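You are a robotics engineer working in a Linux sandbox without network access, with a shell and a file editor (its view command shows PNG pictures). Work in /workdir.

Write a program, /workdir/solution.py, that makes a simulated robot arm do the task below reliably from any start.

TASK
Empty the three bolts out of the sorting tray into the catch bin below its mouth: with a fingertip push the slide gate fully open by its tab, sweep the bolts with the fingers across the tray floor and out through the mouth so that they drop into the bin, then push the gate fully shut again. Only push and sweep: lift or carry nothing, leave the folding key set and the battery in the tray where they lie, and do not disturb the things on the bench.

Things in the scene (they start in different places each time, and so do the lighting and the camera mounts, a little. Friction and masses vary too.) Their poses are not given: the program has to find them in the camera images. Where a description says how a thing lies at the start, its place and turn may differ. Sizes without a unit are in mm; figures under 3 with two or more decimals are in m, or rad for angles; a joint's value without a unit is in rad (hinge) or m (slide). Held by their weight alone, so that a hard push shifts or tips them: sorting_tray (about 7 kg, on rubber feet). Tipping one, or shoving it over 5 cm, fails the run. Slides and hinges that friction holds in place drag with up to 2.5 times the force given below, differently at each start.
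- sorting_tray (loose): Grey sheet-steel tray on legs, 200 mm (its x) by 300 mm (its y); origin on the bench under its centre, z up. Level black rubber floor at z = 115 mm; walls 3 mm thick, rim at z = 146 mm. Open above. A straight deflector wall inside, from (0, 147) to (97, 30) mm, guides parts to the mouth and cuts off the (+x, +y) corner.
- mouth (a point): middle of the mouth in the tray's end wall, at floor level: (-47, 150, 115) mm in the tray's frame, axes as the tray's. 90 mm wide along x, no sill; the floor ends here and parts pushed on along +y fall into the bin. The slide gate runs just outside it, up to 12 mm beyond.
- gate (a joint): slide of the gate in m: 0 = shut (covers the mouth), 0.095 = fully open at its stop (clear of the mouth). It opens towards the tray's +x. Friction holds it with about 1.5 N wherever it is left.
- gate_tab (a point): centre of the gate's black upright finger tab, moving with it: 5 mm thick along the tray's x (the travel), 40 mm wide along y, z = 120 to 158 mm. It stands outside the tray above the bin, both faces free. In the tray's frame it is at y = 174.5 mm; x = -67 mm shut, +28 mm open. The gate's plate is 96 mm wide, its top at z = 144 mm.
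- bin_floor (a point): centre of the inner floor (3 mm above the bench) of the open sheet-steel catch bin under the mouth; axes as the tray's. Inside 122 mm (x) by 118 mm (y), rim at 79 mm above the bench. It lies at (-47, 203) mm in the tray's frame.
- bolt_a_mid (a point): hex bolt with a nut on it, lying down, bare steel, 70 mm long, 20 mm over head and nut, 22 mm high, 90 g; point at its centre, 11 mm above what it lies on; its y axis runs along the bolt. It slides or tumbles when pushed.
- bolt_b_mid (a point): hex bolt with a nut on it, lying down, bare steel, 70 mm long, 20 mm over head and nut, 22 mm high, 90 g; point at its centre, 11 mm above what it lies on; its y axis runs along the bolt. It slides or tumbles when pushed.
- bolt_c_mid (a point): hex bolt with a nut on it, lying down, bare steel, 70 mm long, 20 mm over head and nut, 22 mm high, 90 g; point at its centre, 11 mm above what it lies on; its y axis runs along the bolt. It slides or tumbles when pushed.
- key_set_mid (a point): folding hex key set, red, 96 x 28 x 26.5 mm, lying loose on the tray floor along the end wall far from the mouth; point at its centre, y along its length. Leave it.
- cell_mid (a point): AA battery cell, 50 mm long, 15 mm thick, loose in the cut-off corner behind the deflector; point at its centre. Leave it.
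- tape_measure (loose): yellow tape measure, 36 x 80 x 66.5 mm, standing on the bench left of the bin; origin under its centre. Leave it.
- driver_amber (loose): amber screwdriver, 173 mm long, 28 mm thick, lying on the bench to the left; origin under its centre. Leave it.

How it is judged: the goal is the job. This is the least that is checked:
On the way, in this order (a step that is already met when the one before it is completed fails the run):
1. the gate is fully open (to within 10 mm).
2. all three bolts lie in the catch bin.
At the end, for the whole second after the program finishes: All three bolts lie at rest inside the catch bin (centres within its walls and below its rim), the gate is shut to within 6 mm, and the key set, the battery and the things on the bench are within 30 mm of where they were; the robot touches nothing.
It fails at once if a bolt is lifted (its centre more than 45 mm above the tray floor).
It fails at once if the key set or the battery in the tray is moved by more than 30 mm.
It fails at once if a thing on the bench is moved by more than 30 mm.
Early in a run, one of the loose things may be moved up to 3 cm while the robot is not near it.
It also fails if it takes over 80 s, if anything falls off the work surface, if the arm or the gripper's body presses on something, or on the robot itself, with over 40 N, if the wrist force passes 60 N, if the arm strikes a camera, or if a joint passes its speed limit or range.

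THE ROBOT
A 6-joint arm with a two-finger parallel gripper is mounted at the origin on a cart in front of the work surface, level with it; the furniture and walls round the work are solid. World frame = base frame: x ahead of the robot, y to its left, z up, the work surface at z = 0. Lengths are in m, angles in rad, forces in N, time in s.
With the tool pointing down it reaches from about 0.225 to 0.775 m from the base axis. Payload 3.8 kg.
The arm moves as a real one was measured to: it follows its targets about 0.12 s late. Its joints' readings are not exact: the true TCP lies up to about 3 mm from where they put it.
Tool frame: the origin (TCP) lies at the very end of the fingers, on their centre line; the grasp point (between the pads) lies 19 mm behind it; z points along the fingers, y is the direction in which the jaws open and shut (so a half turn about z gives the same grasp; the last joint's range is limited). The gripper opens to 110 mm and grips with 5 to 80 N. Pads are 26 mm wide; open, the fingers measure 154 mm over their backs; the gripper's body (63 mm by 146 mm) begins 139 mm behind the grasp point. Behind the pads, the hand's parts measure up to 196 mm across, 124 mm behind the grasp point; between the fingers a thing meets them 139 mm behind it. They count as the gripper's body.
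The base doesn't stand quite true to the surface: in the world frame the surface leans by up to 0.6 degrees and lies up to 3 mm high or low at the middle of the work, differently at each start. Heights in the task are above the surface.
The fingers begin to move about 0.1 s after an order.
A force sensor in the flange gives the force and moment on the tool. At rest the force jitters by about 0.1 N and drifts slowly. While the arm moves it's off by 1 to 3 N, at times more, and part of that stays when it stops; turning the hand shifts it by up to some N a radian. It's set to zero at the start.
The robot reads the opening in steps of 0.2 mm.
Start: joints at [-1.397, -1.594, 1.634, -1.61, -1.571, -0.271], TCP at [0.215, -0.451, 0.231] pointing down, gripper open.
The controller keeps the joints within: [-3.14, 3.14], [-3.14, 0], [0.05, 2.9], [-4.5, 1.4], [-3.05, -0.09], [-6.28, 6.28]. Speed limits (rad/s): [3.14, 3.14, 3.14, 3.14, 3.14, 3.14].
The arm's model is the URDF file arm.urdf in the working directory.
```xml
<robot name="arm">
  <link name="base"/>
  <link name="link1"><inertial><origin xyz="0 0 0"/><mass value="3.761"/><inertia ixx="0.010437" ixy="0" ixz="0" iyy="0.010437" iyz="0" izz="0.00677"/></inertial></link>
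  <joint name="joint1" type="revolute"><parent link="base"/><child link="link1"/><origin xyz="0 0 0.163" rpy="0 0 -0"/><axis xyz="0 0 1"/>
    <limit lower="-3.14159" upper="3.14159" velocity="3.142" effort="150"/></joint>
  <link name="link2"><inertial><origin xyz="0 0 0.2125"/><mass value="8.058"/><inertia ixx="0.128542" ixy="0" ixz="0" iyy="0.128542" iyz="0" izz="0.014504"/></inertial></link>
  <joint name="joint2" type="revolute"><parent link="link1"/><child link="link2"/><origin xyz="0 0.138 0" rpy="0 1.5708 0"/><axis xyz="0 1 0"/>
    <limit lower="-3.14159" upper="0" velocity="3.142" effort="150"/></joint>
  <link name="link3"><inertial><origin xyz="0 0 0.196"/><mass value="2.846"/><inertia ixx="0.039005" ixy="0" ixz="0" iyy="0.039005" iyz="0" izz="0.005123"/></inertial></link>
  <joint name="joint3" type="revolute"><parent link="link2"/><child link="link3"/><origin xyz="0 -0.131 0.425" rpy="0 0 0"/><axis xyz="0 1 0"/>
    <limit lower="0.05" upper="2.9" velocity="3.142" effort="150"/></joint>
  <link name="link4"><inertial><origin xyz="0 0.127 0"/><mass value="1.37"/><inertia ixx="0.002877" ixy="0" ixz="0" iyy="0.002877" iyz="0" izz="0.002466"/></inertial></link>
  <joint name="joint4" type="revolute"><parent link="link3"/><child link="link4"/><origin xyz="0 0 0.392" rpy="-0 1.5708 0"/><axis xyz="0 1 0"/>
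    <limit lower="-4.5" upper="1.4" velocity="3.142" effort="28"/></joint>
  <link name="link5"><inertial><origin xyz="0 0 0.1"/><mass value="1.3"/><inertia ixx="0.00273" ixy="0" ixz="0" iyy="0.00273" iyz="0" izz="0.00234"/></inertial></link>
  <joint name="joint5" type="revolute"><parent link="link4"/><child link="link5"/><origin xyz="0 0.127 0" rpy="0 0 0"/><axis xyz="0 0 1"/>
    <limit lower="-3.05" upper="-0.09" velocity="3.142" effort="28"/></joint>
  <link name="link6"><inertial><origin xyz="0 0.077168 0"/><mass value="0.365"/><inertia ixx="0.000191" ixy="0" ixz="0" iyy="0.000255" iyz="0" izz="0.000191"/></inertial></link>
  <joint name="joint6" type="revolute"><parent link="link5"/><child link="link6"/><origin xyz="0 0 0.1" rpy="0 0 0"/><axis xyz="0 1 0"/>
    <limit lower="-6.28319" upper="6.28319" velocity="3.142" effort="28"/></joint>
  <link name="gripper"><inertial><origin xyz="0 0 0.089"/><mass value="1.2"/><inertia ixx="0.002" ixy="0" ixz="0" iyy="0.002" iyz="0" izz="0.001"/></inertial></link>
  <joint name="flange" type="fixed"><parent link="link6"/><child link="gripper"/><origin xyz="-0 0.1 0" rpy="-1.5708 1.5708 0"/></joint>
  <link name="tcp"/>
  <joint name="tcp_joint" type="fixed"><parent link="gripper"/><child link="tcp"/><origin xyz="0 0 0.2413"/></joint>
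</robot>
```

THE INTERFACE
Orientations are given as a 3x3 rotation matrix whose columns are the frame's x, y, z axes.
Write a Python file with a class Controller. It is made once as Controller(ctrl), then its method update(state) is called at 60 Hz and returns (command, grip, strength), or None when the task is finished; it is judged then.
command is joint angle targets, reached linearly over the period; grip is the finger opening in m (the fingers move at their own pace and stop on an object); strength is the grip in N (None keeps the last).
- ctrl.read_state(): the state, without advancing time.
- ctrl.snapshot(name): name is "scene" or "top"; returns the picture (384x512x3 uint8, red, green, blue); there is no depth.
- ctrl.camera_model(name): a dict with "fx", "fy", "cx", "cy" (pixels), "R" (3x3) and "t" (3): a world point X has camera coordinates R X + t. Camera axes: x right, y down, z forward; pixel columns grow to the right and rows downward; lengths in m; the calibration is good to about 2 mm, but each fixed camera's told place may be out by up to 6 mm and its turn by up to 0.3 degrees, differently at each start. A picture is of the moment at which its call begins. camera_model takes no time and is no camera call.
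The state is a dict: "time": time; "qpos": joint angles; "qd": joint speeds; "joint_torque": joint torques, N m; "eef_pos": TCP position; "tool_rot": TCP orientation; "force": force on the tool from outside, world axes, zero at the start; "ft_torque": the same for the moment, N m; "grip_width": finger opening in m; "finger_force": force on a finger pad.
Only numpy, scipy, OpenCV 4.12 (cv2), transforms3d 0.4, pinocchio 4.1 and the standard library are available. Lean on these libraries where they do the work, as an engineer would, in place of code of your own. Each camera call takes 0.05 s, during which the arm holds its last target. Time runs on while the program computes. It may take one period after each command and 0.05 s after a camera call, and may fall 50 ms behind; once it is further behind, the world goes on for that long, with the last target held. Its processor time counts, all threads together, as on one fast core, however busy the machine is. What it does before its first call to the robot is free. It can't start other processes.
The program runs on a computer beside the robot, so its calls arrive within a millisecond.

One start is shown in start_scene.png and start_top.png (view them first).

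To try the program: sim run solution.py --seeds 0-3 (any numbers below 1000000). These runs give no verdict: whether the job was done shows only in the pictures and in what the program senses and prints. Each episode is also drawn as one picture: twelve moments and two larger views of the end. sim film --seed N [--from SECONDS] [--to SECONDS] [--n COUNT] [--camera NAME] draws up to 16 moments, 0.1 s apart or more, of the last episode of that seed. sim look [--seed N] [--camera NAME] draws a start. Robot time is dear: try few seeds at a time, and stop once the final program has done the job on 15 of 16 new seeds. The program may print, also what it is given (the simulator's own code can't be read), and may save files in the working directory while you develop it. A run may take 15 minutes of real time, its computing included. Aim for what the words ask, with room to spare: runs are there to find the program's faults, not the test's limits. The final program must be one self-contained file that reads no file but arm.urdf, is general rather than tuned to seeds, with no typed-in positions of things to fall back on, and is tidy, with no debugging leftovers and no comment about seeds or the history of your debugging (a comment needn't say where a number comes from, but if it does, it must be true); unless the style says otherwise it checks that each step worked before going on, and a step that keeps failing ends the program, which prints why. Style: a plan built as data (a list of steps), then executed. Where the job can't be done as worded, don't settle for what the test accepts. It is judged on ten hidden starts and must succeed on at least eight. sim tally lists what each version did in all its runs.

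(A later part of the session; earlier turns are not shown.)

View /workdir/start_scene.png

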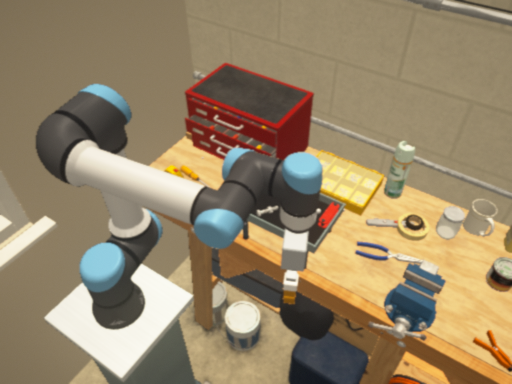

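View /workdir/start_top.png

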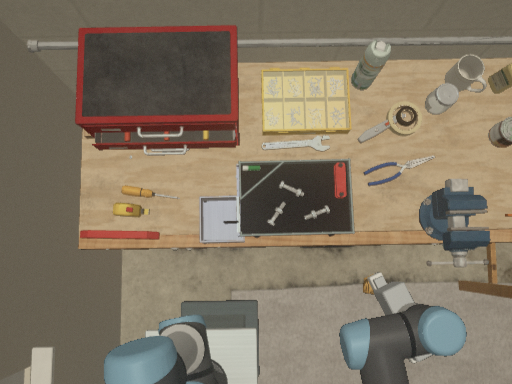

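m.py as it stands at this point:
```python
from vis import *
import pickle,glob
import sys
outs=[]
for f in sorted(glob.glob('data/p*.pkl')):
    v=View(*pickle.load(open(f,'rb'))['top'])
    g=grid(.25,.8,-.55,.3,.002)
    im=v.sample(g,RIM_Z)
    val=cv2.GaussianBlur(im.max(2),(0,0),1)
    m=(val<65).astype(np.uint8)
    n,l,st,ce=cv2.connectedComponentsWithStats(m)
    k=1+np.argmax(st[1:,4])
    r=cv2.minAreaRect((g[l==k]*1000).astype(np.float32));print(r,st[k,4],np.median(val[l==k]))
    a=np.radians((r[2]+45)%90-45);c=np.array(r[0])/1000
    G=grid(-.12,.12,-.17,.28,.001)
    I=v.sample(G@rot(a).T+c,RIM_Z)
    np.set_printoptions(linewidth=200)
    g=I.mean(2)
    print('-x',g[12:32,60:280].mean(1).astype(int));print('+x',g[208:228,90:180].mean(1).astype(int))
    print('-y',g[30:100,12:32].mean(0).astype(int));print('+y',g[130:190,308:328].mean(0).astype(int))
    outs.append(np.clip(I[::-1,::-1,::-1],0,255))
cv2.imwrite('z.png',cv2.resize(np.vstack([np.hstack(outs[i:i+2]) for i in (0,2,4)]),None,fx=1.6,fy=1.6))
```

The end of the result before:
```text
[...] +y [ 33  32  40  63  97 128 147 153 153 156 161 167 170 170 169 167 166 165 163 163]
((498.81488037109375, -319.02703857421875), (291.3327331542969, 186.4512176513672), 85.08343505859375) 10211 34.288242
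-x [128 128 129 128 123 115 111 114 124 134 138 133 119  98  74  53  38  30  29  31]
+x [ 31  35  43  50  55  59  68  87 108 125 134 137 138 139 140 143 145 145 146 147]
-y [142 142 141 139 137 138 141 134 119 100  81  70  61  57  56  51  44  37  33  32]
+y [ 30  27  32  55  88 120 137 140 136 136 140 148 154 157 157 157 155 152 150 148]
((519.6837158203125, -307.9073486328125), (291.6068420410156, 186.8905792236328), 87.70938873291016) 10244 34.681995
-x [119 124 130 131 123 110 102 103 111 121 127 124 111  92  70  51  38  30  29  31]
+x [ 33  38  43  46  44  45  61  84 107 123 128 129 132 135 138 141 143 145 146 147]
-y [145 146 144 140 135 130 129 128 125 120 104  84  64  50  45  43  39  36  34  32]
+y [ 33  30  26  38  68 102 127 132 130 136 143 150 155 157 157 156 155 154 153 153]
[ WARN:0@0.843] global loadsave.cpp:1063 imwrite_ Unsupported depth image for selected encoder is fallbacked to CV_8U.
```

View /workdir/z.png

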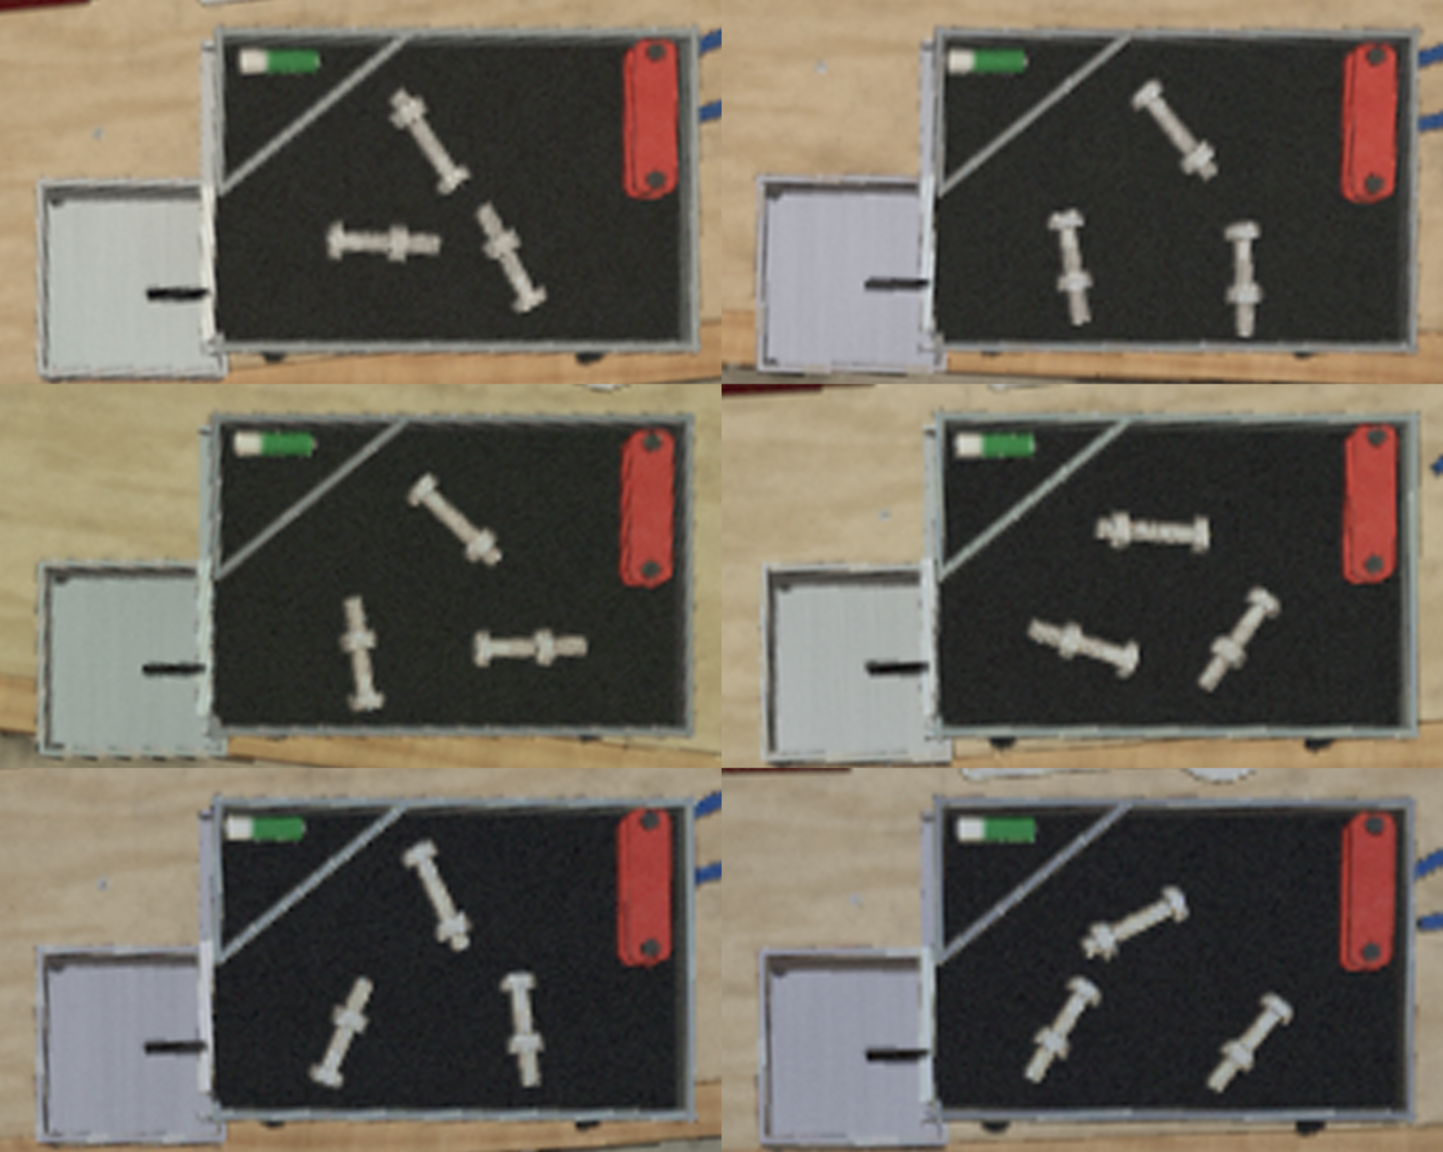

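```bash
cd /workdir; cat > solution.py <<'E'
"""Empty the bolts out of the sorting tray: open the gate, sweep, shut the gate.

The top camera finds the tray, the gate's tab and the bolts; three light touches tie
what it sees to the arm's own coordinates.  Each bolt is then swept out with the two
fingers held apart like a rake, and the tray is looked at afresh after every stroke.

Lengths are in mm, angles in rad.  A hand pose is (x, y, z, yaw) of the fingertips with
the tool pointing down, yaw being the direction of the tool's x axis.
"""
from collections import namedtuple

import cv2
import numpy as np
import pinocchio as pin
from scipy.ndimage import map_coordinates
from scipy.optimize import minimize

RATE = 60
TIME_LIMIT = 80.0

# The tray, in its own frame.
FLOOR_Z, RIM_Z = 115.0, 146.0
HALF_X, HALF_Y, WALL = 100.0, 150.0, 3.0
DEFLECTOR = np.array([[0.0, 147.0], [97.0, 30.0]])
MOUTH_X, MOUTH_HALF, MOUTH_END_Y = -47.0, 45.0, 162.0
TAB_SHUT_X, TAB_OPEN_X, TAB_END_Y, TAB_MID_Z, TAB_HALF = -67.0, 28.0, 194.5, 139.0, 2.5
BIN_CENTRE, BIN_HALF = np.array([-47.0, 203.0]), np.array([61.0, 59.0])
BOLTS, BOLT_HALF, BOLT_RADIUS, SHANK_RADIUS = 3, 35.0, 11.0, 6.0

# The fingers are wedges with flat sides, 26 mm apart.
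FINGER_HALF = 13.0
THICK_AT_BOLT, THICK_AT_RIM = 10.0, 16.0    # of one finger, with its tip at SWEEP_Z

# Heights of the fingertips in the tray's frame.
SWEEP_Z, SIDE_Z, TRAVEL_Z = FLOOR_Z + 4.0, 132.0, 180.0

# Speeds (mm/s) and forces (N).
TRAVEL_SPEED, LOWER_SPEED, PUSH_SPEED, TOUCH_SPEED = 400.0, 70.0, 70.0, 14.0
TOUCH_FORCE, STOP_FORCE, JAM_FORCE = 4.0, 9.0, 12.0

Bolt = namedtuple("Bolt", "centre angle")
Stroke = namedtuple("Stroke", "name cost gap poses")
Step = namedtuple("Step", "name act check tries")


def unit(angle):
    return np.stack([np.cos(angle), np.sin(angle)], -1)


def rotation(angle):
    return np.array([[np.cos(angle), -np.sin(angle)], [np.sin(angle), np.cos(angle)]])


def wrap(angle, period=2 * np.pi):
    return (angle + period / 2) % period - period / 2


def grid(xs, ys):
    return np.stack(np.meshgrid(xs, ys, indexing="ij"), -1).astype(float)


class Frame:
    """A level frame at (x, y, z), turned by yaw."""

    def __init__(self, xy, yaw, z=0.0):
        self.xy, self.yaw, self.z = np.asarray(xy, float), yaw, z

    def points(self, local):
        return local @ rotation(self.yaw).T + self.xy

    def to_world(self, poses):
        poses = np.asarray(poses, float)
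        return np.concatenate([self.points(poses[..., :2]), poses[..., 2:] + [self.z, self.yaw]], -1)

    def to_local(self, pose):
        return np.r_[(pose[:2] - self.xy) @ rotation(self.yaw), pose[2:] - [self.z, self.yaw]]


# ---------------------------------------------------------------- seeing

# A 1 mm map of the tray floor and the drop beyond the mouth.
MAP_X, MAP_Y = np.arange(-130.0, 131.0), np.arange(-170.0, 231.0)
MAP = grid(MAP_X, MAP_Y)


def signed_distance(free):
    free = free.astype(np.uint8)
    inside, outside = (cv2.distanceTransform(m, cv2.DIST_L2, cv2.DIST_MASK_PRECISE) for m in (free, 1 - free))
    return np.where(free, inside - 0.5, 0.5 - outside)


def wall_distance_map():
    x, y = MAP[..., 0], MAP[..., 1]
    along = (DEFLECTOR[1] - DEFLECTOR[0]) / np.linalg.norm(DEFLECTOR[1] - DEFLECTOR[0])
    before_deflector = (MAP - DEFLECTOR[0]) @ [along[1], -along[0]] > WALL / 2
    floor = (abs(x) < HALF_X - WALL) & (abs(y) < HALF_Y - WALL) & before_deflector
    mouth = (abs(x - MOUTH_X) < MOUTH_HALF) & (y > 0)
    drop = (x < TAB_OPEN_X - TAB_HALF) & (y > MOUTH_END_Y)
    return signed_distance(floor | mouth | drop)


WALL_DISTANCE = wall_distance_map()


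def lookup(field, points):
    i = np.clip(points[..., 0] - MAP_X[0] + 0.5, 0, len(MAP_X) - 1).astype(int)
    j = np.clip(points[..., 1] - MAP_Y[0] + 0.5, 0, len(MAP_Y) - 1).astype(int)
    return field[i, j]


def bolt_coordinates(bolt, points):
    return np.moveaxis((points - bolt.centre) @ rotation(bolt.angle), -1, 0)


class Picture:
    """A top-camera picture that is sampled at points of the world."""

    def __init__(self, image, camera):
        self.image, self.camera = image.astype(np.float32), camera
        self.grey = self.image.mean(2)

    def pixels(self, xy, z):
        c = self.camera
        p = (xy @ c["R"][:, :2].T + z * c["R"][:, 2]) / 1000 + c["t"]
        return c["fx"] * p[..., 0] / p[..., 2] + c["cx"], c["fy"] * p[..., 1] / p[..., 2] + c["cy"]

    def rectify(self, xy, z):
        u, v = (a.astype(np.float32) for a in self.pixels(xy, z))
        return cv2.remap(self.image, u, v, cv2.INTER_CUBIC, borderValue=(255, 255, 255))

    def brightness(self, xy, z):
        return map_coordinates(self.grey, self.pixels(xy, z)[::-1], order=1)


def rim_samples():
    """Points on the rim and the deflector, and points beside them that lie over the floor."""
    x, y = HALF_X - WALL / 2, HALF_Y - WALL / 2
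    edges = [((-x, 140), (-x, -140)), ((-90, -y), (90, -y)), ((x, -140), (x, 140)), ((90, y), (10, y)),
             DEFLECTOR, DEFLECTOR[::-1]]
    on, beside = [], []
    for a, b in np.array(edges, float):
        length = np.linalg.norm(b - a)
        on.append(np.linspace(a, b, int(length / 4)))
        beside.append(on[-1] + 4.5 * np.array([a[1] - b[1], b[0] - a[0]]) / length)
    return np.array([np.vstack(on), np.vstack(beside)])


RIM_SAMPLES = rim_samples()


def find_tray(picture):
    """The tray's frame: a dark patch of the right size, refined on its bright rim."""
    def misfit(p):
        on, beside = picture.brightness(Frame(p[:2], p[2] / HALF_Y).points(RIM_SAMPLES), RIM_Z)
        return np.mean(beside - on)

    reach = grid(np.arange(200.0, 900.0, 3.0), np.arange(-800.0, 800.0, 3.0))
    value = picture.rectify(reach, RIM_Z).max(2)
    for darkness in (65, 50, 80, 100, 38):
        _, labels, stats, _ = cv2.connectedComponentsWithStats((value < darkness).astype(np.uint8))
        for k in 1 + np.flatnonzero(stats[1:, cv2.CC_STAT_AREA] > 3000):
            centre, size, degrees = cv2.minAreaRect(reach[labels == k].astype(np.float32))
            if np.abs(np.sort(size) - [2 * HALF_X - 10, 2 * HALF_Y - 10]).max() > 20:
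                continue
            yaw = np.radians(degrees) + (size[0] > size[1]) * np.pi / 2
            starts = [np.r_[centre, wrap(yaw + turn) * HALF_Y] for turn in (0, np.pi)]
            fits = [minimize(misfit, p, method="Nelder-Mead", options=dict(
                initial_simplex=p + 3 * np.eye(4, 3), xatol=0.05, fatol=0.05)) for p in starts]
            best = min(fits, key=lambda fit: fit.fun)
            if best.fun < -30:
                return Frame(best.x[:2], best.x[2] / HALF_Y)
    return None


def find_tab(picture, tray):
    """The x of the gate's black tab, or None."""
    xs = np.arange(TAB_SHUT_X - 12, TAB_OPEN_X + 12, 0.5)
    profile = picture.brightness(tray.points(grid(xs, np.arange(168.0, 190.0))), TAB_MID_Z).mean(1)
    dark = np.clip(0.6 * np.median(profile) - profile, 0, None) * (abs(xs - xs[profile.argmin()]) < 8)
    return float(dark @ xs / dark.sum()) if dark.any() else None


def bolt_templates():
    patch = grid(np.arange(-38.0, 39.0), np.arange(-38.0, 39.0))
    for angle in np.radians(np.arange(0, 180, 7.5)):
        along, across = bolt_coordinates(Bolt(np.zeros(2), angle), patch)
        bar = (abs(along) <= BOLT_HALF) & (abs(across) <= SHANK_RADIUS)
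        yield angle, (bar / bar.sum()).astype(np.float32)


BOLT_TEMPLATES = list(bolt_templates())


def find_things(picture, tray):
    """The bolts on the tray floor, and a mask of the red key set."""
    colour = picture.rectify(tray.points(MAP), FLOOR_Z + BOLT_RADIUS)
    floor = (WALL_DISTANCE > 4) & (MAP[..., 1] < HALF_Y - 2)
    red = floor & (colour[..., 0] > 1.5 * colour[..., 1] + 20)
    key_set = np.zeros(floor.shape, np.uint8)
    if red.any():
        cv2.fillConvexPoly(key_set, cv2.convexHull(cv2.findNonZero(red.astype(np.uint8))), 1)
    floor &= cv2.dilate(key_set, np.ones((5, 5))) == 0
    grey = colour.mean(2)
    steel = (np.clip((grey - np.median(grey[floor]) - 35) / 45, 0, 1) * floor).astype(np.float32)

    bolts = []
    matches = np.array([cv2.filter2D(steel, -1, template, borderType=cv2.BORDER_CONSTANT)
                        for _, template in BOLT_TEMPLATES])
    while len(bolts) < BOLTS:
        k, i, j = np.unravel_index(matches.argmax(), matches.shape)
        if matches[k, i, j] < 0.45:
            break
        bolt = refine_bolt(Bolt(MAP[i, j], BOLT_TEMPLATES[k][0]), steel)
        bolts.append(bolt)
        along, across = bolt_coordinates(bolt, MAP)
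        steel[(abs(along) < BOLT_HALF + 3) & (abs(across) < BOLT_RADIUS + 1)] = 0
        matches = np.array([cv2.filter2D(steel, -1, template, borderType=cv2.BORDER_CONSTANT)
                            for _, template in BOLT_TEMPLATES])
    return bolts, key_set > 0


def refine_bolt(bolt, steel):
    along, across = bolt_coordinates(bolt, MAP)
    near = (abs(along) < BOLT_HALF + 4) & (abs(across) < BOLT_RADIUS + 1) & (steel > 0.5)
    slope, shift = np.polyfit(along[near], across[near], 1)
    middle = (along[near].min() + along[near].max()) / 2
    return Bolt(bolt.centre + rotation(bolt.angle) @ [middle, shift], bolt.angle + np.arctan(slope))


# ---------------------------------------------------------------- planning strokes

# Ways to push a bolt: the finger gap; the push direction from the bolt's axis; the distance
# from the fingers' face to the bolt's centre while pushing and while coming down; the tightest
# turn; how far the push may start askew and off centre; the sideways slip it stands; its cost.
Push = namedtuple("Push", "name gap bearing contact standoff radius skew offset slip cost")
PUSHES = [Push("broadside", 32.0, np.pi / 2, 7.0, 14.0, 32.0, 0.40, 7.0, 0.30, 0.0),
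          Push("end-on", 9.0, 0.0, BOLT_HALF, BOLT_HALF + 5, 200.0, 0.08, 1.5, 0.08, 4.0)]
PATH_POINTS = 36


class StrokePlanner:
    """Searches smooth fingertip paths that take one bolt out through the mouth."""

    def __init__(self, bolt, others, key_set, rng):
        self.bolt, self.rng = bolt, rng
        self.fixed = np.minimum(WALL_DISTANCE, signed_distance(~key_set) - 3)
        self.loose = np.full(self.fixed.shape, 100.0)
        for other in others:
            along, across = bolt_coordinates(other, MAP)
            distance = np.hypot(np.clip(abs(along) - BOLT_HALF + 6, 0, None), across) - BOLT_RADIUS
            self.loose = np.minimum(self.loose, distance)

    def strokes(self):
        for push in PUSHES:
            for side in (0, np.pi):
                yield self.search(push, self.bolt.angle + push.bearing + side)

    def search(self, push, heading):
        """Cross-entropy search over the parameters of paths(), each scaled to [-1, 1]."""
        samples = self.rng.uniform(-1, 1, (300, 7))
        for _ in range(5):
            costs, poses = self.evaluate(push, heading, samples)
            order = np.argsort(costs)[:20]
            elite = samples[order]
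            fresh = self.rng.normal(elite.mean(0), 1.2 * elite.std(0) + 0.02, (130, 7))
            samples = np.clip(np.vstack([elite, fresh]), -1, 1)
        return Stroke(push.name, costs[order[0]], push.gap, poses[order[0]])

    def paths(self, push, heading, samples):
        """The bolt's Bezier path, and the fingers' heading, which turns after it at a bounded rate."""
        skew, offset, lead, reach, tail, exit_turn, exit_x = samples.T
        start_heading = heading + push.skew * skew
        start = self.bolt.centre + (push.offset * offset)[:, None] * unit(start_heading + np.pi / 2)
        end = np.stack([MOUTH_X + 25 * exit_x, np.full_like(exit_x, HALF_Y + 2)], -1)
        span = np.linalg.norm(end - start, axis=1) + 10
        knots = np.stack([start,
                          start + (span * (0.45 + 0.4 * reach))[:, None] * unit(start_heading + 2 * push.slip * lead),
                          end - (span * (0.5 + 0.4 * tail))[:, None] * unit(np.pi / 2 + 0.7 * exit_turn),
                          end], 1)
        t = np.linspace(0, 1, PATH_POINTS - 3)[:, None]
        path = np.hstack([(1 - t) ** 3, 3 * t * (1 - t) ** 2, 3 * t ** 2 * (1 - t), t ** 3]) @ knots
        run_out = unit(np.pi / 2 + 0.7 * exit_turn)[:, None] * np.array([[6.0], [12.0], [18.0]])
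        path = np.concatenate([path, end[:, None] + run_out], 1)
        steps = np.diff(path, axis=1)
        lengths, courses = np.linalg.norm(steps, axis=2), np.arctan2(steps[..., 1], steps[..., 0])
        headings = [start_heading]
        for length, course in zip(lengths.T, courses.T):
            limit = length / push.radius
            headings.append(headings[-1] + np.clip(wrap(course - headings[-1]), -limit, limit))
        headings = np.stack(headings, 1)
        return path, headings, lengths, wrap(courses - headings[:, 1:])

    def evaluate(self, push, heading, samples):
        path, headings, lengths, slips = self.paths(push, heading, samples)
        skew, offset = samples[:, 0], samples[:, 1]
        ahead = unit(headings)
        hand = path - (push.contact + FINGER_HALF) * ahead
        run_in = push.standoff - push.contact + 24 * abs(np.sin(push.skew * skew))
        hand = np.concatenate([hand[:, :1] - run_in[:, None, None] * ahead[:, :1], hand], 1)
        yaws = np.concatenate([headings[:, :1], headings], 1)

        def finger_room(field, thickness):
            forward, left = unit(yaws), unit(yaws + np.pi / 2)
            half = push.gap / 2 + thickness
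            return np.min([lookup(field, hand + a * forward + b * left) for a in (-FINGER_HALF, FINGER_HALF)
                           for b in (-half, -push.gap / 2, push.gap / 2, half)], 0)

        def bolt_room(field):
            axis = unit(headings - push.bearing)
            return np.min([lookup(field, path + a * axis) for a in (-28, -10, 10, 28)], 0) - 9

        def short(room, wanted):
            return np.clip(wanted - room, 0, None)

        by_walls, by_bolts = finger_room(self.fixed, THICK_AT_RIM).min(1), finger_room(self.loose, THICK_AT_BOLT)
        turn_rates = abs(np.diff(headings, axis=1)) / lengths * push.radius
        costs = (push.cost + lengths.sum(1) / 150 + skew ** 2 + offset ** 2
                 + (turn_rates ** 2 * lengths).sum(1) / 60
                 + 1.5 * (abs(slips).max(1) / push.slip) ** 2 + 2 * wrap(headings[:, -1] - np.pi / 2) ** 2
                 + 0.3 * short(by_walls, 6) + 100 * short(by_walls, 2)
                 + 0.3 * short(by_bolts[:, 0], 5) + 100 * short(by_bolts[:, 0], 1)
                 + 0.3 * short(by_bolts.min(1), 3) + 0.3 * short(bolt_room(self.loose).min(1), 4)
                 + 0.05 * short(bolt_room(self.fixed)[:, 4:].min(1), 8) ** 2)
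        return costs, np.concatenate([hand, np.full_like(yaws, SWEEP_Z)[..., None], yaws[..., None]], -1)


def plan_stroke(bolts, key_set, rng):
    strokes = []
    for bolt in bolts:
        strokes += StrokePlanner(bolt, [b for b in bolts if b is not bolt], key_set, rng).strokes()
    return min(strokes, key=lambda stroke: stroke.cost)
E
cat > off.py <<'E'
import pickle,glob,time,sys
from solution import *
def draw(pic,tray,bolts,key,s):
    I=np.clip(pic.rectify(tray.points(MAP),126),0,255).astype(np.uint8)[:,:,::-1].copy()
    I[abs(WALL_DISTANCE)<0.6]=(255,100,0)
    I=cv2.resize(I,None,fx=2,fy=2)
    P=lambda p:(int(2*(p[1]-MAP_Y[0])+1),int(2*(p[0]-MAP_X[0])+1))
    for b in bolts: cv2.line(I,P(b.centre-35*unit(b.angle)),P(b.centre+35*unit(b.angle)),(0,0,255),1)
    if s is not None:
      for k,p in enumerate(s.poses):
        if k%4==0 or k==len(s.poses)-1:
          for sg in(-1,1):
            q=[p[:2]+rotation(p[3])@[a,sg*b] for a,b in((-13,s.gap/2),(13,s.gap/2),(13,s.gap/2+6),(-13,s.gap/2+6))]
            cv2.polylines(I,[np.array([P(x) for x in q])],True,(0,255,255) if k else (0,255,0),1)
    return I[::-1,::-1]
if __name__=='__main__':
  outs=[]
  for f in sorted(glob.glob('data/p*.pkl')):
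    pic=Picture(*pickle.load(open(f,'rb'))['top'])
    t=time.process_time();tray=find_tray(pic);t1=time.process_time();b,k=find_things(pic,tray);t2=time.process_time()
    s=plan_stroke(b,k,np.random.default_rng(0));t3=time.process_time()
    print(tray.xy,np.degrees(tray.yaw),find_tab(pic,tray),[(x.centre.round(),round(np.degrees(x.angle))) for x in b],s.name,s.cost,np.round([t1-t,t2-t1,t3-t2],2))
    outs.append(draw(pic,tray,b,k,s))
  cv2.imwrite('z.png',np.vstack([np.hstack(outs[i:i+2]) for i in (0,2,4)]))
E
python off.py
```

View /workdir/z.png

```text
[ 513.61857211 -330.40945703] -5.779136463215394 -65.03261865190339 [(array([-31.,  44.]), 88), (array([34., 16.]), 33), (array([-40., -35.]), 27)] broadside 3.425809942167157 [0.08 0.9  0.46]
[ 495.54052976 -341.24186541] 1.6671027424359994 -58.58043229151006 [(array([40., -3.]), 39), (array([-47.,  63.]), 8), (array([-54., -46.]), 2)] broadside 0.8753954544351069 [0.05 0.78 0.47]
[ 504.52089181 -258.0063817 ] 6.142294910650247 -59.23974715677948 [(array([35., -5.]), 46), (array([-48.,  56.]), 8), (array([-44., -52.]), 92)] broadside 0.9059032845918696 [0.06 0.88 0.5 ]
[ 519.32816539 -289.91390879] -4.689841736604811 -58.5369607807316 [(array([-42.,  57.]), 73), (array([30., 12.]), 87), (array([-38., -40.]), 145)] broadside 2.515843435027754 [0.05 0.88 0.54]
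[ 498.98180046 -322.46827287] -4.893367640321776 -54.9327296037591 [(array([-44.,  67.]), 158), (array([-42., -47.]), 7), (array([42.,  6.]), 24)] broadside 0.8576128813050666 [0.05 0.88 0.53]
[ 519.85195639 -310.73489493] -2.3545458216396318 -59.93312143939368 [(array([-42.,  70.]), 149), (array([25., 23.]), 118), (array([-51., -49.]), 141)] broadside 1.0761374666739438 [0.05 0.91 0.55]
```

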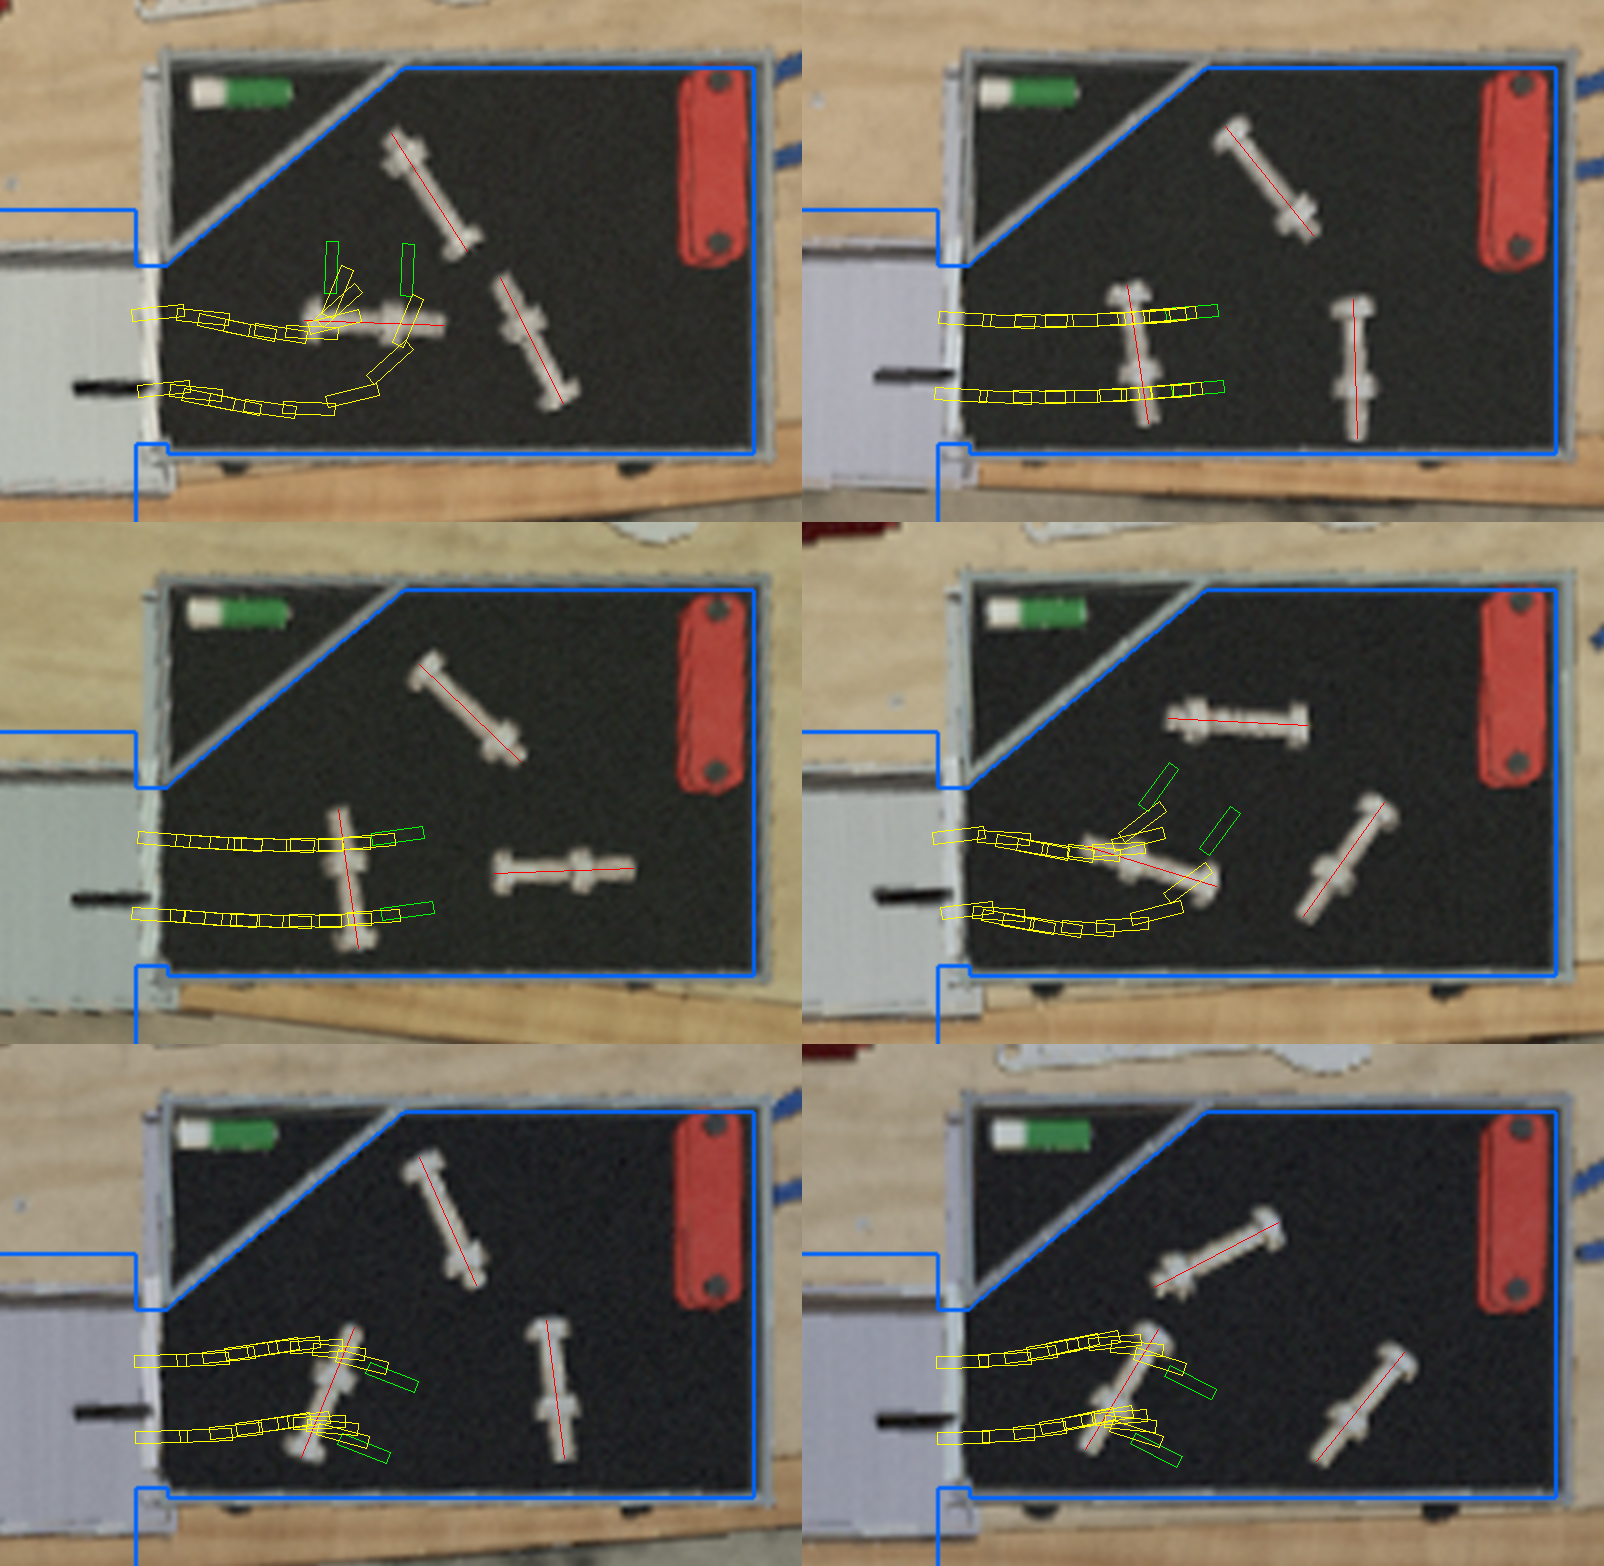

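```bash
cd /workdir; python - <<'E'
s=open('solution.py').read()
a=s.index("    bolts = []\n    matches");b=s.index("    return bolts, key_set > 0")
s=s[:a]+'''    bolts = []
    while len(bolts) < BOLTS:
        coarse = np.ascontiguousarray(steel[::2, ::2])
        matches = np.array([cv2.filter2D(coarse, -1, template, borderType=cv2.BORDER_CONSTANT)
                            for _, template in BOLT_TEMPLATES])
        k, i, j = np.unravel_index(matches.argmax(), matches.shape)
        if matches[k, i, j] < 0.45:
            break
        bolts.append(refine_bolt(Bolt(MAP[2 * i, 2 * j], BOLT_TEMPLATES[k][0]), steel))
        along, across = bolt_coordinates(bolts[-1], MAP)
        steel[(abs(along) < BOLT_HALF + 3) & (abs(across) < BOLT_RADIUS + 1)] = 0
'''+s[b:]
s=s.replace("grid(np.arange(-38.0, 39.0), np.arange(-38.0, 39.0))","grid(np.arange(-38.0, 39.0, 2), np.arange(-38.0, 39.0, 2))")
s=s.replace("""        bar = (abs(along) <= BOLT_HALF) & (abs(across) <= SHANK_RADIUS)
""","""        bar = np.clip((BOLT_HALF + 1 - abs(along)) / 2, 0, 1) * np.clip((SHANK_RADIUS + 1 - abs(across)) / 2, 0, 1)
""")
s+='''

# ---------------------------------------------------------------- moving

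class Arm:
    """Cartesian moves as generators that yield one command a period."""

    def __init__(self):
        self.model = pin.buildModelFromUrdf("arm.urdf")
        self.data, self.tcp = self.model.createData(), self.model.getFrameId("tcp")
        self.state = self.joints = self.pose = self.gap = None

    def sense(self, state):
        self.state = state
        if self.joints is None:
            self.joints, self.gap = np.array(state["qpos"]), 1000 * state["grip_width"]
            self.pose = np.r_[1000 * state["eef_pos"], np.arctan2(state["tool_rot"][1, 0], state["tool_rot"][0, 0])]

    def measured_pose(self):
        return np.r_[1000 * self.state["eef_pos"], self.pose[3]]

    def command(self, pose):
        c, s = unit(pose[3])
        goal = pin.SE3(np.array([[c, s, 0], [s, -c, 0], [0, 0, -1.0]]), pose[:3] / 1000)
        for _ in range(2):
            jacobian = pin.computeFrameJacobian(self.model, self.data, self.joints, self.tcp)
            error = pin.log6(pin.updateFramePlacement(self.model, self.data, self.tcp).actInv(goal)).vector
            self.joints = self.joints + np.linalg.solve(jacobian, error)
        self.pose = np.array(pose)
        return self.joints, self.gap / 1000, None

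    def hold(self, seconds):
        for _ in range(round(seconds * RATE)):
            yield self.command(self.pose)

    def follow(self, poses, speed, stop_force=JAM_FORCE, ramp=0.2):
        """Run through the poses, at one speed or one per leg, rounding the corners over `ramp` seconds.

        If the force changes by stop_force the arm stops where it then is and returns that pose.
        """
        poses = np.vstack([self.pose, poses])
        legs = np.diff(poses, axis=0)
        durations = np.maximum(np.linalg.norm(legs[:, :3], axis=1) / speed, abs(legs[:, 3]) / TURN_SPEED)
        times = np.r_[0, np.cumsum(durations + 1e-6)]
        ticks = np.arange(-ramp / 2, times[-1] + ramp / 2 + 1 / RATE, 1 / RATE)
        track = np.stack([np.interp(ticks, times, column) for column in poses.T], 1)
        track = uniform_filter1d(track, 2 * round(ramp * RATE / 2) + 1, axis=0, mode="nearest")
        rest = np.array(self.state["force"])
        for pose in np.vstack([track, np.tile(poses[-1], (round(LAG * RATE), 1))]):
            yield self.command(pose)
            if np.linalg.norm(self.state["force"] - rest) > stop_force:
                met = self.measured_pose()
                yield self.command(met)
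                return met
        return None


class Job:
    """The actions and checks of the plan; poses are in the tray's frame."""

    def __init__(self, ctrl, arm):
        self.ctrl, self.arm = ctrl, arm
        self.rng = np.random.default_rng(0)
        self.picture = self.seen = self.tab = self.key_set = None
        self.bolts = []
        self.correction = np.zeros(3)       # arm coordinates minus camera coordinates
        self.trouble = None

    @property
    def tray(self):
        return Frame(self.seen.xy + self.correction[:2], self.seen.yaw, self.correction[2])

    @property
    def hand(self):
        return self.tray.to_local(self.arm.pose)

    def move(self, poses, speed, stop_force=JAM_FORCE, ramp=0.2):
        met = yield from self.arm.follow(self.tray.to_world(poses), speed, stop_force, ramp)
        return None if met is None else self.tray.to_local(met)

    def nearest_yaw(self, yaw):
        """The yaw, or the same hand turned by half turns, closest to the present one."""
        present = np.clip(self.hand[3], -np.pi, 2 * np.pi)
        return present + wrap(yaw - present, np.pi)

    def travel(self, xy, yaw, z=TRAVEL_Z):
        """Rise, cross over the tray and come down to height z."""
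        x, y, _, present = self.hand
        rise = [[x, y, TRAVEL_Z, present]]
        across = [[*xy, TRAVEL_Z, yaw], [*xy, z, yaw]]
        yield from self.move(rise + across, np.array([200, TRAVEL_SPEED, 150]), np.inf, 0.25)

    def touch(self, shift):
        """Creep by `shift` until something is met and back off; the pose at contact, or None."""
        yield from self.arm.hold(0.15)
        shift = np.r_[shift, 0]
        met = yield from self.move([self.hand + shift], TOUCH_SPEED, TOUCH_FORCE, 0.1)
        if met is not None:
            yield from self.move([met - 5 * shift / np.linalg.norm(shift)], 80, np.inf, 0.1)
        return met

    def look(self):
        """Draw the hand back out of the camera's way and find everything afresh."""
        if self.seen is not None:
            base = self.tray.to_local(np.zeros(4))[:2]
            side = np.sign(base[0])
            yield from self.travel((side * (HALF_X + 135), 40), self.hand[3])
        for _ in range(3):
            picture = Picture(self.ctrl.snapshot("top"), self.ctrl.camera_model("top"))
            seen = find_tray(picture)
            if seen is not None:
                self.picture, self.seen = picture, seen
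                self.tab = find_tab(picture, seen)
                self.bolts, self.key_set = find_things(picture, seen)
            yield from self.arm.hold(1 / RATE if seen else 0.3)
            if seen is not None:
                return
        raise Failure("the tray is not in sight")

    def survey(self):
        self.arm.gap = 0.0
        yield from self.look()

    def touch_off(self):
        """Touch the side wall and the end of the tab to learn the camera's error in x and y."""
        self.trouble = None
        before, margin = self.seen, 18
        wall_x, tab_y = -HALF_X - FINGER_HALF, TAB_END_Y + FINGER_HALF
        yield from self.travel((wall_x - margin, 100), self.nearest_yaw(0), SIDE_Z)
        at_wall = yield from self.touch([2 * margin, 0, 0])
        if at_wall is not None:
            self.correction[:2] += rotation(before.yaw) @ [at_wall[0] - wall_x, 0]
            yield from self.travel((self.tab, tab_y + margin), self.nearest_yaw(np.pi / 2), SIDE_Z)
            at_tab = yield from self.touch([0, -2 * margin, 0])
            if at_tab is not None:
                self.correction[:2] += rotation(before.yaw) @ [0, at_tab[1] - tab_y]
        yield from self.look()
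        if at_wall is None or at_tab is None:
            self.trouble = "the fingers did not meet the tray where it was seen"
        elif np.linalg.norm(self.seen.points(BIN_CENTRE) - before.points(BIN_CENTRE)) > 2.5:
            self.trouble = "the tray moved meanwhile"
        if self.trouble:
            self.correction[:2] = 0

    def touch_floor(self):
        """Touch a clear spot of the floor near the bolts' way out to learn its height."""
        room = np.minimum(WALL_DISTANCE, signed_distance(~self.key_set))
        for bolt in self.bolts:
            room = np.minimum(room, bolt_distance(bolt))
        merit = np.minimum(room, 26) - 0.02 * np.linalg.norm(MAP - [MOUTH_X, 50], axis=-1)
        spot = MAP[np.unravel_index(merit.argmax(), merit.shape)]
        yield from self.travel(spot, self.nearest_yaw(0), FLOOR_Z + 14)
        met = yield from self.touch([0, 0, -26])
        self.trouble = "the fingers did not meet the floor" if met is None else None
        if met is not None:
            self.correction[2] += met[2] - FLOOR_Z

    def push_gate(self, goal_x, direction):
        """Push the tab with the side of the shut fingers until the gate meets its stop."""
        self.arm.gap = 0.0
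        y, yaw, behind = TAB_END_Y - 14, self.nearest_yaw(0), direction * (TAB_HALF + FINGER_HALF)
        yield from self.travel((self.tab - behind - 8 * direction, y), yaw, SIDE_Z)
        stroke = [[goal_x - behind + direction * past, y, SIDE_Z, yaw] for past in (-7, 3)]
        yield from self.move(stroke, np.array([PUSH_SPEED, TOUCH_SPEED]), STOP_FORCE)
        yield from self.move([self.hand - [8 * direction, 0, 0, 0]], 80, np.inf, 0.1)
        yield from self.look()

    def open_gate(self):
        yield from self.push_gate(TAB_OPEN_X, 1)

    def shut_gate(self):
        yield from self.push_gate(TAB_SHUT_X, -1)

    def sweep(self):
        """One stroke, for the bolt that is easiest to get out."""
        stroke = plan_stroke(self.bolts, self.key_set, self.rng)
        poses = stroke.poses + [0, 0, 0, self.nearest_yaw(stroke.poses[0, 3]) - stroke.poses[0, 3]]
        self.arm.gap = stroke.gap
        yield from self.travel(poses[0, :2], poses[0, 3], RIM_Z + 4)
        met = yield from self.move(poses[:1], LOWER_SPEED, STOP_FORCE, 0.1)
        if met is None:
            met = yield from self.move(poses[1:], PUSH_SPEED, JAM_FORCE)
        yield from self.look()

    def things_found(self):
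        if self.tab is None:
            return "the gate's tab is not in sight"
        return None if len(self.bolts) == BOLTS else f"{len(self.bolts)} bolts are in sight"

    def touch_worked(self):
        return self.trouble

    def gate_at(self, x, tolerance):
        if self.tab is None:
            return "the gate's tab is not in sight"
        return None if abs(self.tab - x) < tolerance else f"the gate is {abs(self.tab - x):.0f} mm from its stop"

    def gate_is_open(self):
        return self.gate_at(TAB_OPEN_X, 4)

    def gate_is_shut(self):
        return self.gate_at(TAB_SHUT_X, 3)

    def tray_is_empty(self):
        return f"{len(self.bolts)} of the bolts still lie in the tray" if self.bolts else None


class Failure(Exception):
    pass


# Each step is acted and then checked; a check returns what is wrong, or None.
PLAN = [
    Step("find the tray, tab and bolts", Job.survey, Job.things_found, 3),
    Step("touch the tray's side and tab", Job.touch_off, Job.touch_worked, 3),
    Step("touch the tray's floor", Job.touch_floor, Job.touch_worked, 2),
    Step("push the gate open", Job.open_gate, Job.gate_is_open, 3),
    Step("sweep the bolts out", Job.sweep, Job.tray_is_empty, 10),
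    Step("push the gate shut", Job.shut_gate, Job.gate_is_shut, 3),
]


class Controller:
    def __init__(self, ctrl):
        cv2.setNumThreads(1)
        self.arm = Arm()
        self.job = Job(ctrl, self.arm)
        self.commands = self.execute(PLAN)

    def execute(self, plan):
        for step in plan:
            try:
                for _ in range(step.tries):
                    yield from step.act(self.job)
                    problem = step.check(self.job)
                    if problem is None:
                        break
                else:
                    raise Failure(f"{problem} after {step.tries} tries")
            except Failure as failure:
                print(f"Stopped: could not {step.name}: {failure}.")
                return
        print("Done: the bolts are in the bin and the gate is shut.")

    def update(self, state):
        self.arm.sense(state)
        return next(self.commands, None)
'''
s=s.replace("import map_coordinates","import map_coordinates, uniform_filter1d")
s=s.replace("TOUCH_FORCE, STOP_FORCE, JAM","TURN_SPEED, LAG = 2.0, 0.12\nTOUCH_FORCE, STOP_FORCE, JAM")
s=s.replace('''            along, across = bolt_coordinates(other, MAP)
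            distance = np.hypot(np.clip(abs(along) - BOLT_HALF + 6, 0, None), across) - BOLT_RADIUS
            self.loose = np.minimum(self.loose, distance)
''','''            self.loose = np.minimum(self.loose, bolt_distance(other))
''')
s=s.replace('''class Picture:''','''def bolt_distance(bolt):
    along, across = bolt_coordinates(bolt, MAP)
    return np.hypot(np.clip(abs(along) - BOLT_HALF + 6, 0, None), across) - BOLT_RADIUS


class Picture:''')
open('solution.py','w').write(s)
E
cat > devtail.py <<'E'

# ---- development logging
import pickle as _pk, os as _os, time as _tm
_LOG=dict(st=[],looks=[],strokes=[])
_C=Controller
_ft=find_things; _ps=plan_stroke; _fo=Arm.follow
def find_things(p,t):
    r=_ft(p,t); tt=_LOG['st'][-1][0] if _LOG['st'] else 0
    _LOG['looks'].append((tt,p.image.astype(np.uint8),p.camera,t.xy,t.yaw))
    print('%.1f look'%tt,t.xy.round(1),round(np.degrees(t.yaw),2),'tab %.1f'%(find_tab(p,t) or 999),[(*map(int,b.centre.round()),round(np.degrees(b.angle))) for b in r[0]])
    return r
def plan_stroke(*a):
    s=_ps(*a); _LOG['strokes'].append((len(_LOG['looks'])-1,tuple(s))); print('   stroke',s.name,'%.1f'%s.cost,s.poses[0].round(1)); return s
def _follow(self,poses,speed,stop_force=JAM_FORCE,ramp=0.2):
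    t0=self.state['time'];r=yield from _fo(self,poses,speed,stop_force,ramp)
    if r is not None: print('   %.2f-%.2f met (limit %g)'%(t0,self.state['time'],stop_force),self.state['force'].round(1))
    return r
Arm.follow=_follow
class Controller(_C):
    def update(self,st):
        r=super().update(st)
        _LOG['st'].append(np.r_[st['time'],st['eef_pos']*1000,self.arm.pose,st['force'],st['grip_width']*1000,st['qd']])
        if r is None or (st['time']>79 and 'late' not in _LOG):
            _LOG['late']=1
            print('corr',self.job.correction.round(1))
            _pk.dump(_LOG,open('data/log_%d.pkl'%(_tm.time()*10),'wb'))
        return r
E
cat > dev.sh <<'E'
cd /workdir; mkdir -p data/old; mv data/log_* data/old 2>/dev/null; cat solution.py devtail.py > dev.py; sim run dev.py --seeds $1
E
python off.py; bash dev.sh 0
```

```text
[ 513.61857211 -330.40945703] -5.779136463215394 -65.03261865190339 [(array([-31.,  44.]), 88), (array([34., 16.]), 33), (array([-40., -35.]), 27)] broadside 3.4307705125597523 [0.07 0.2  0.56]
[ 495.54052976 -341.24186541] 1.6671027424359994 -58.58043229151006 [(array([40., -3.]), 39), (array([-47.,  63.]), 8), (array([-54., -46.]), 2)] broadside 0.8752845239971159 [0.07 0.23 0.61]
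[ 504.52089181 -258.0063817 ] 6.142294910650247 -59.23974715677948 [(array([35., -5.]), 46), (array([-44., -52.]), 92), (array([-48.,  56.]), 8)] broadside 0.7939803178866924 [0.08 0.2  0.61]
[ 519.32816539 -289.91390879] -4.689841736604811 -58.5369607807316 [(array([30., 13.]), 86), (array([-42.,  57.]), 73), (array([-38., -40.]), 145)] broadside 2.430711748996842 [0.08 0.21 0.52]
[ 498.98180046 -322.46827287] -4.893367640321776 -54.9327296037591 [(array([42.,  6.]), 24), (array([-44.,  67.]), 158), (array([-42., -47.]), 7)] broadside 0.9858598896096266 [0.06 0.22 0.67]
[ 519.85195639 -310.73489493] -2.3545458216396318 -59.93312143939368 [(array([-42.,  70.]), 149), (array([-51., -49.]), 141), (array([25., 23.]), 118)] broadside 1.0761374666739438 [0.07 0.21 0.55]
seed 0: stopped at 0.17 s: joint 5 passed its speed limit (0.17 s, 0.07 s of it while the program computed)
  peaks (forces smoothed over 0.04 s; joint_speed as a share of its limit): {'wrist_N': 26.84, 'joint_speed': 1.11}
  printed:
    0.0 look [ 513.6 -330.4] -5.78 tab -65.0 [(-31, 44, 88), (34, 16, 33), (-40, -35, 27)]
1 run
```

```bash
cd /workdir; python - <<'E'
s=open('solution.py').read()
s=s.replace('''            error = pin.log6(pin.updateFramePlacement(self.model, self.data, self.tcp).actInv(goal)).vector
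''','''            pin.framesForwardKinematics(self.model, self.data, self.joints)
            error = pin.log6(self.data.oMf[self.tcp].actInv(goal)).vector
''')
open('solution.py','w').write(s)
E
cat > mock.py <<'E'
import pickle,glob
from solution import *
d=pickle.load(open(sorted(glob.glob('data/p*.pkl'))[0],'rb'))
class C:
    def snapshot(s,n): return d['top'][0]
    def camera_model(s,n): return d['top'][1]
c=Controller(C());st=dict(d['st']);Q=[st['qpos']]
c.arm.sense(st);j=c.job
for g in (j.survey,j.touch_off,j.touch_floor,j.open_gate,j.sweep,j.shut_gate):
    n=len(Q)
    for r in g(): Q.append(r[0])
    q=np.array(Q[n-1:]);print(g.__name__,len(q)/60,(abs(np.diff(q,axis=0)).max(0)*60).round(2),q.min(0).round(2),q.max(0).round(2))
E
python mock.py
```

```text
survey 0.03333333333333333 [0. 0. 0. 0. 0. 0.] [-1.4  -1.59  1.63 -1.61 -1.57 -0.27] [-1.4  -1.59  1.63 -1.61 -1.57 -0.27]
touch_off 5.716666666666667 [0.95 0.66 0.55 0.46 0.   0.95] [-1.4  -1.86  1.63 -1.87 -1.57 -1.  ] [-0.76 -1.59  1.99 -1.61 -1.57 -0.27]
touch_floor 3.4166666666666665 [0.77 0.84 0.77 0.39 0.   0.77] [-1.11 -1.86  1.72 -1.94 -1.57 -1.  ] [-0.8  -1.47  1.99 -1.69 -1.57 -0.7 ]
open_gate 5.55 [1.   0.7  0.72 0.52 0.   1.  ] [-1.11 -1.86  1.64 -1.94 -1.57 -1.  ] [-0.51 -1.39  1.99 -1.69 -1.57 -0.41]
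sweep 5.583333333333333 [0.99 0.86 0.93 0.52 0.   2.01] [-1.11 -1.86  1.55 -1.9  -1.57 -1.  ] [-0.61 -1.34  1.99 -1.69 -1.57  1.2 ]
shut_gate 4.15 [1.03 0.6  0.55 0.44 0.   1.36] [-1.11 -1.86  1.75 -1.87 -1.57 -1.  ] [-0.56 -1.53  1.99 -1.69 -1.57  0.48]
```

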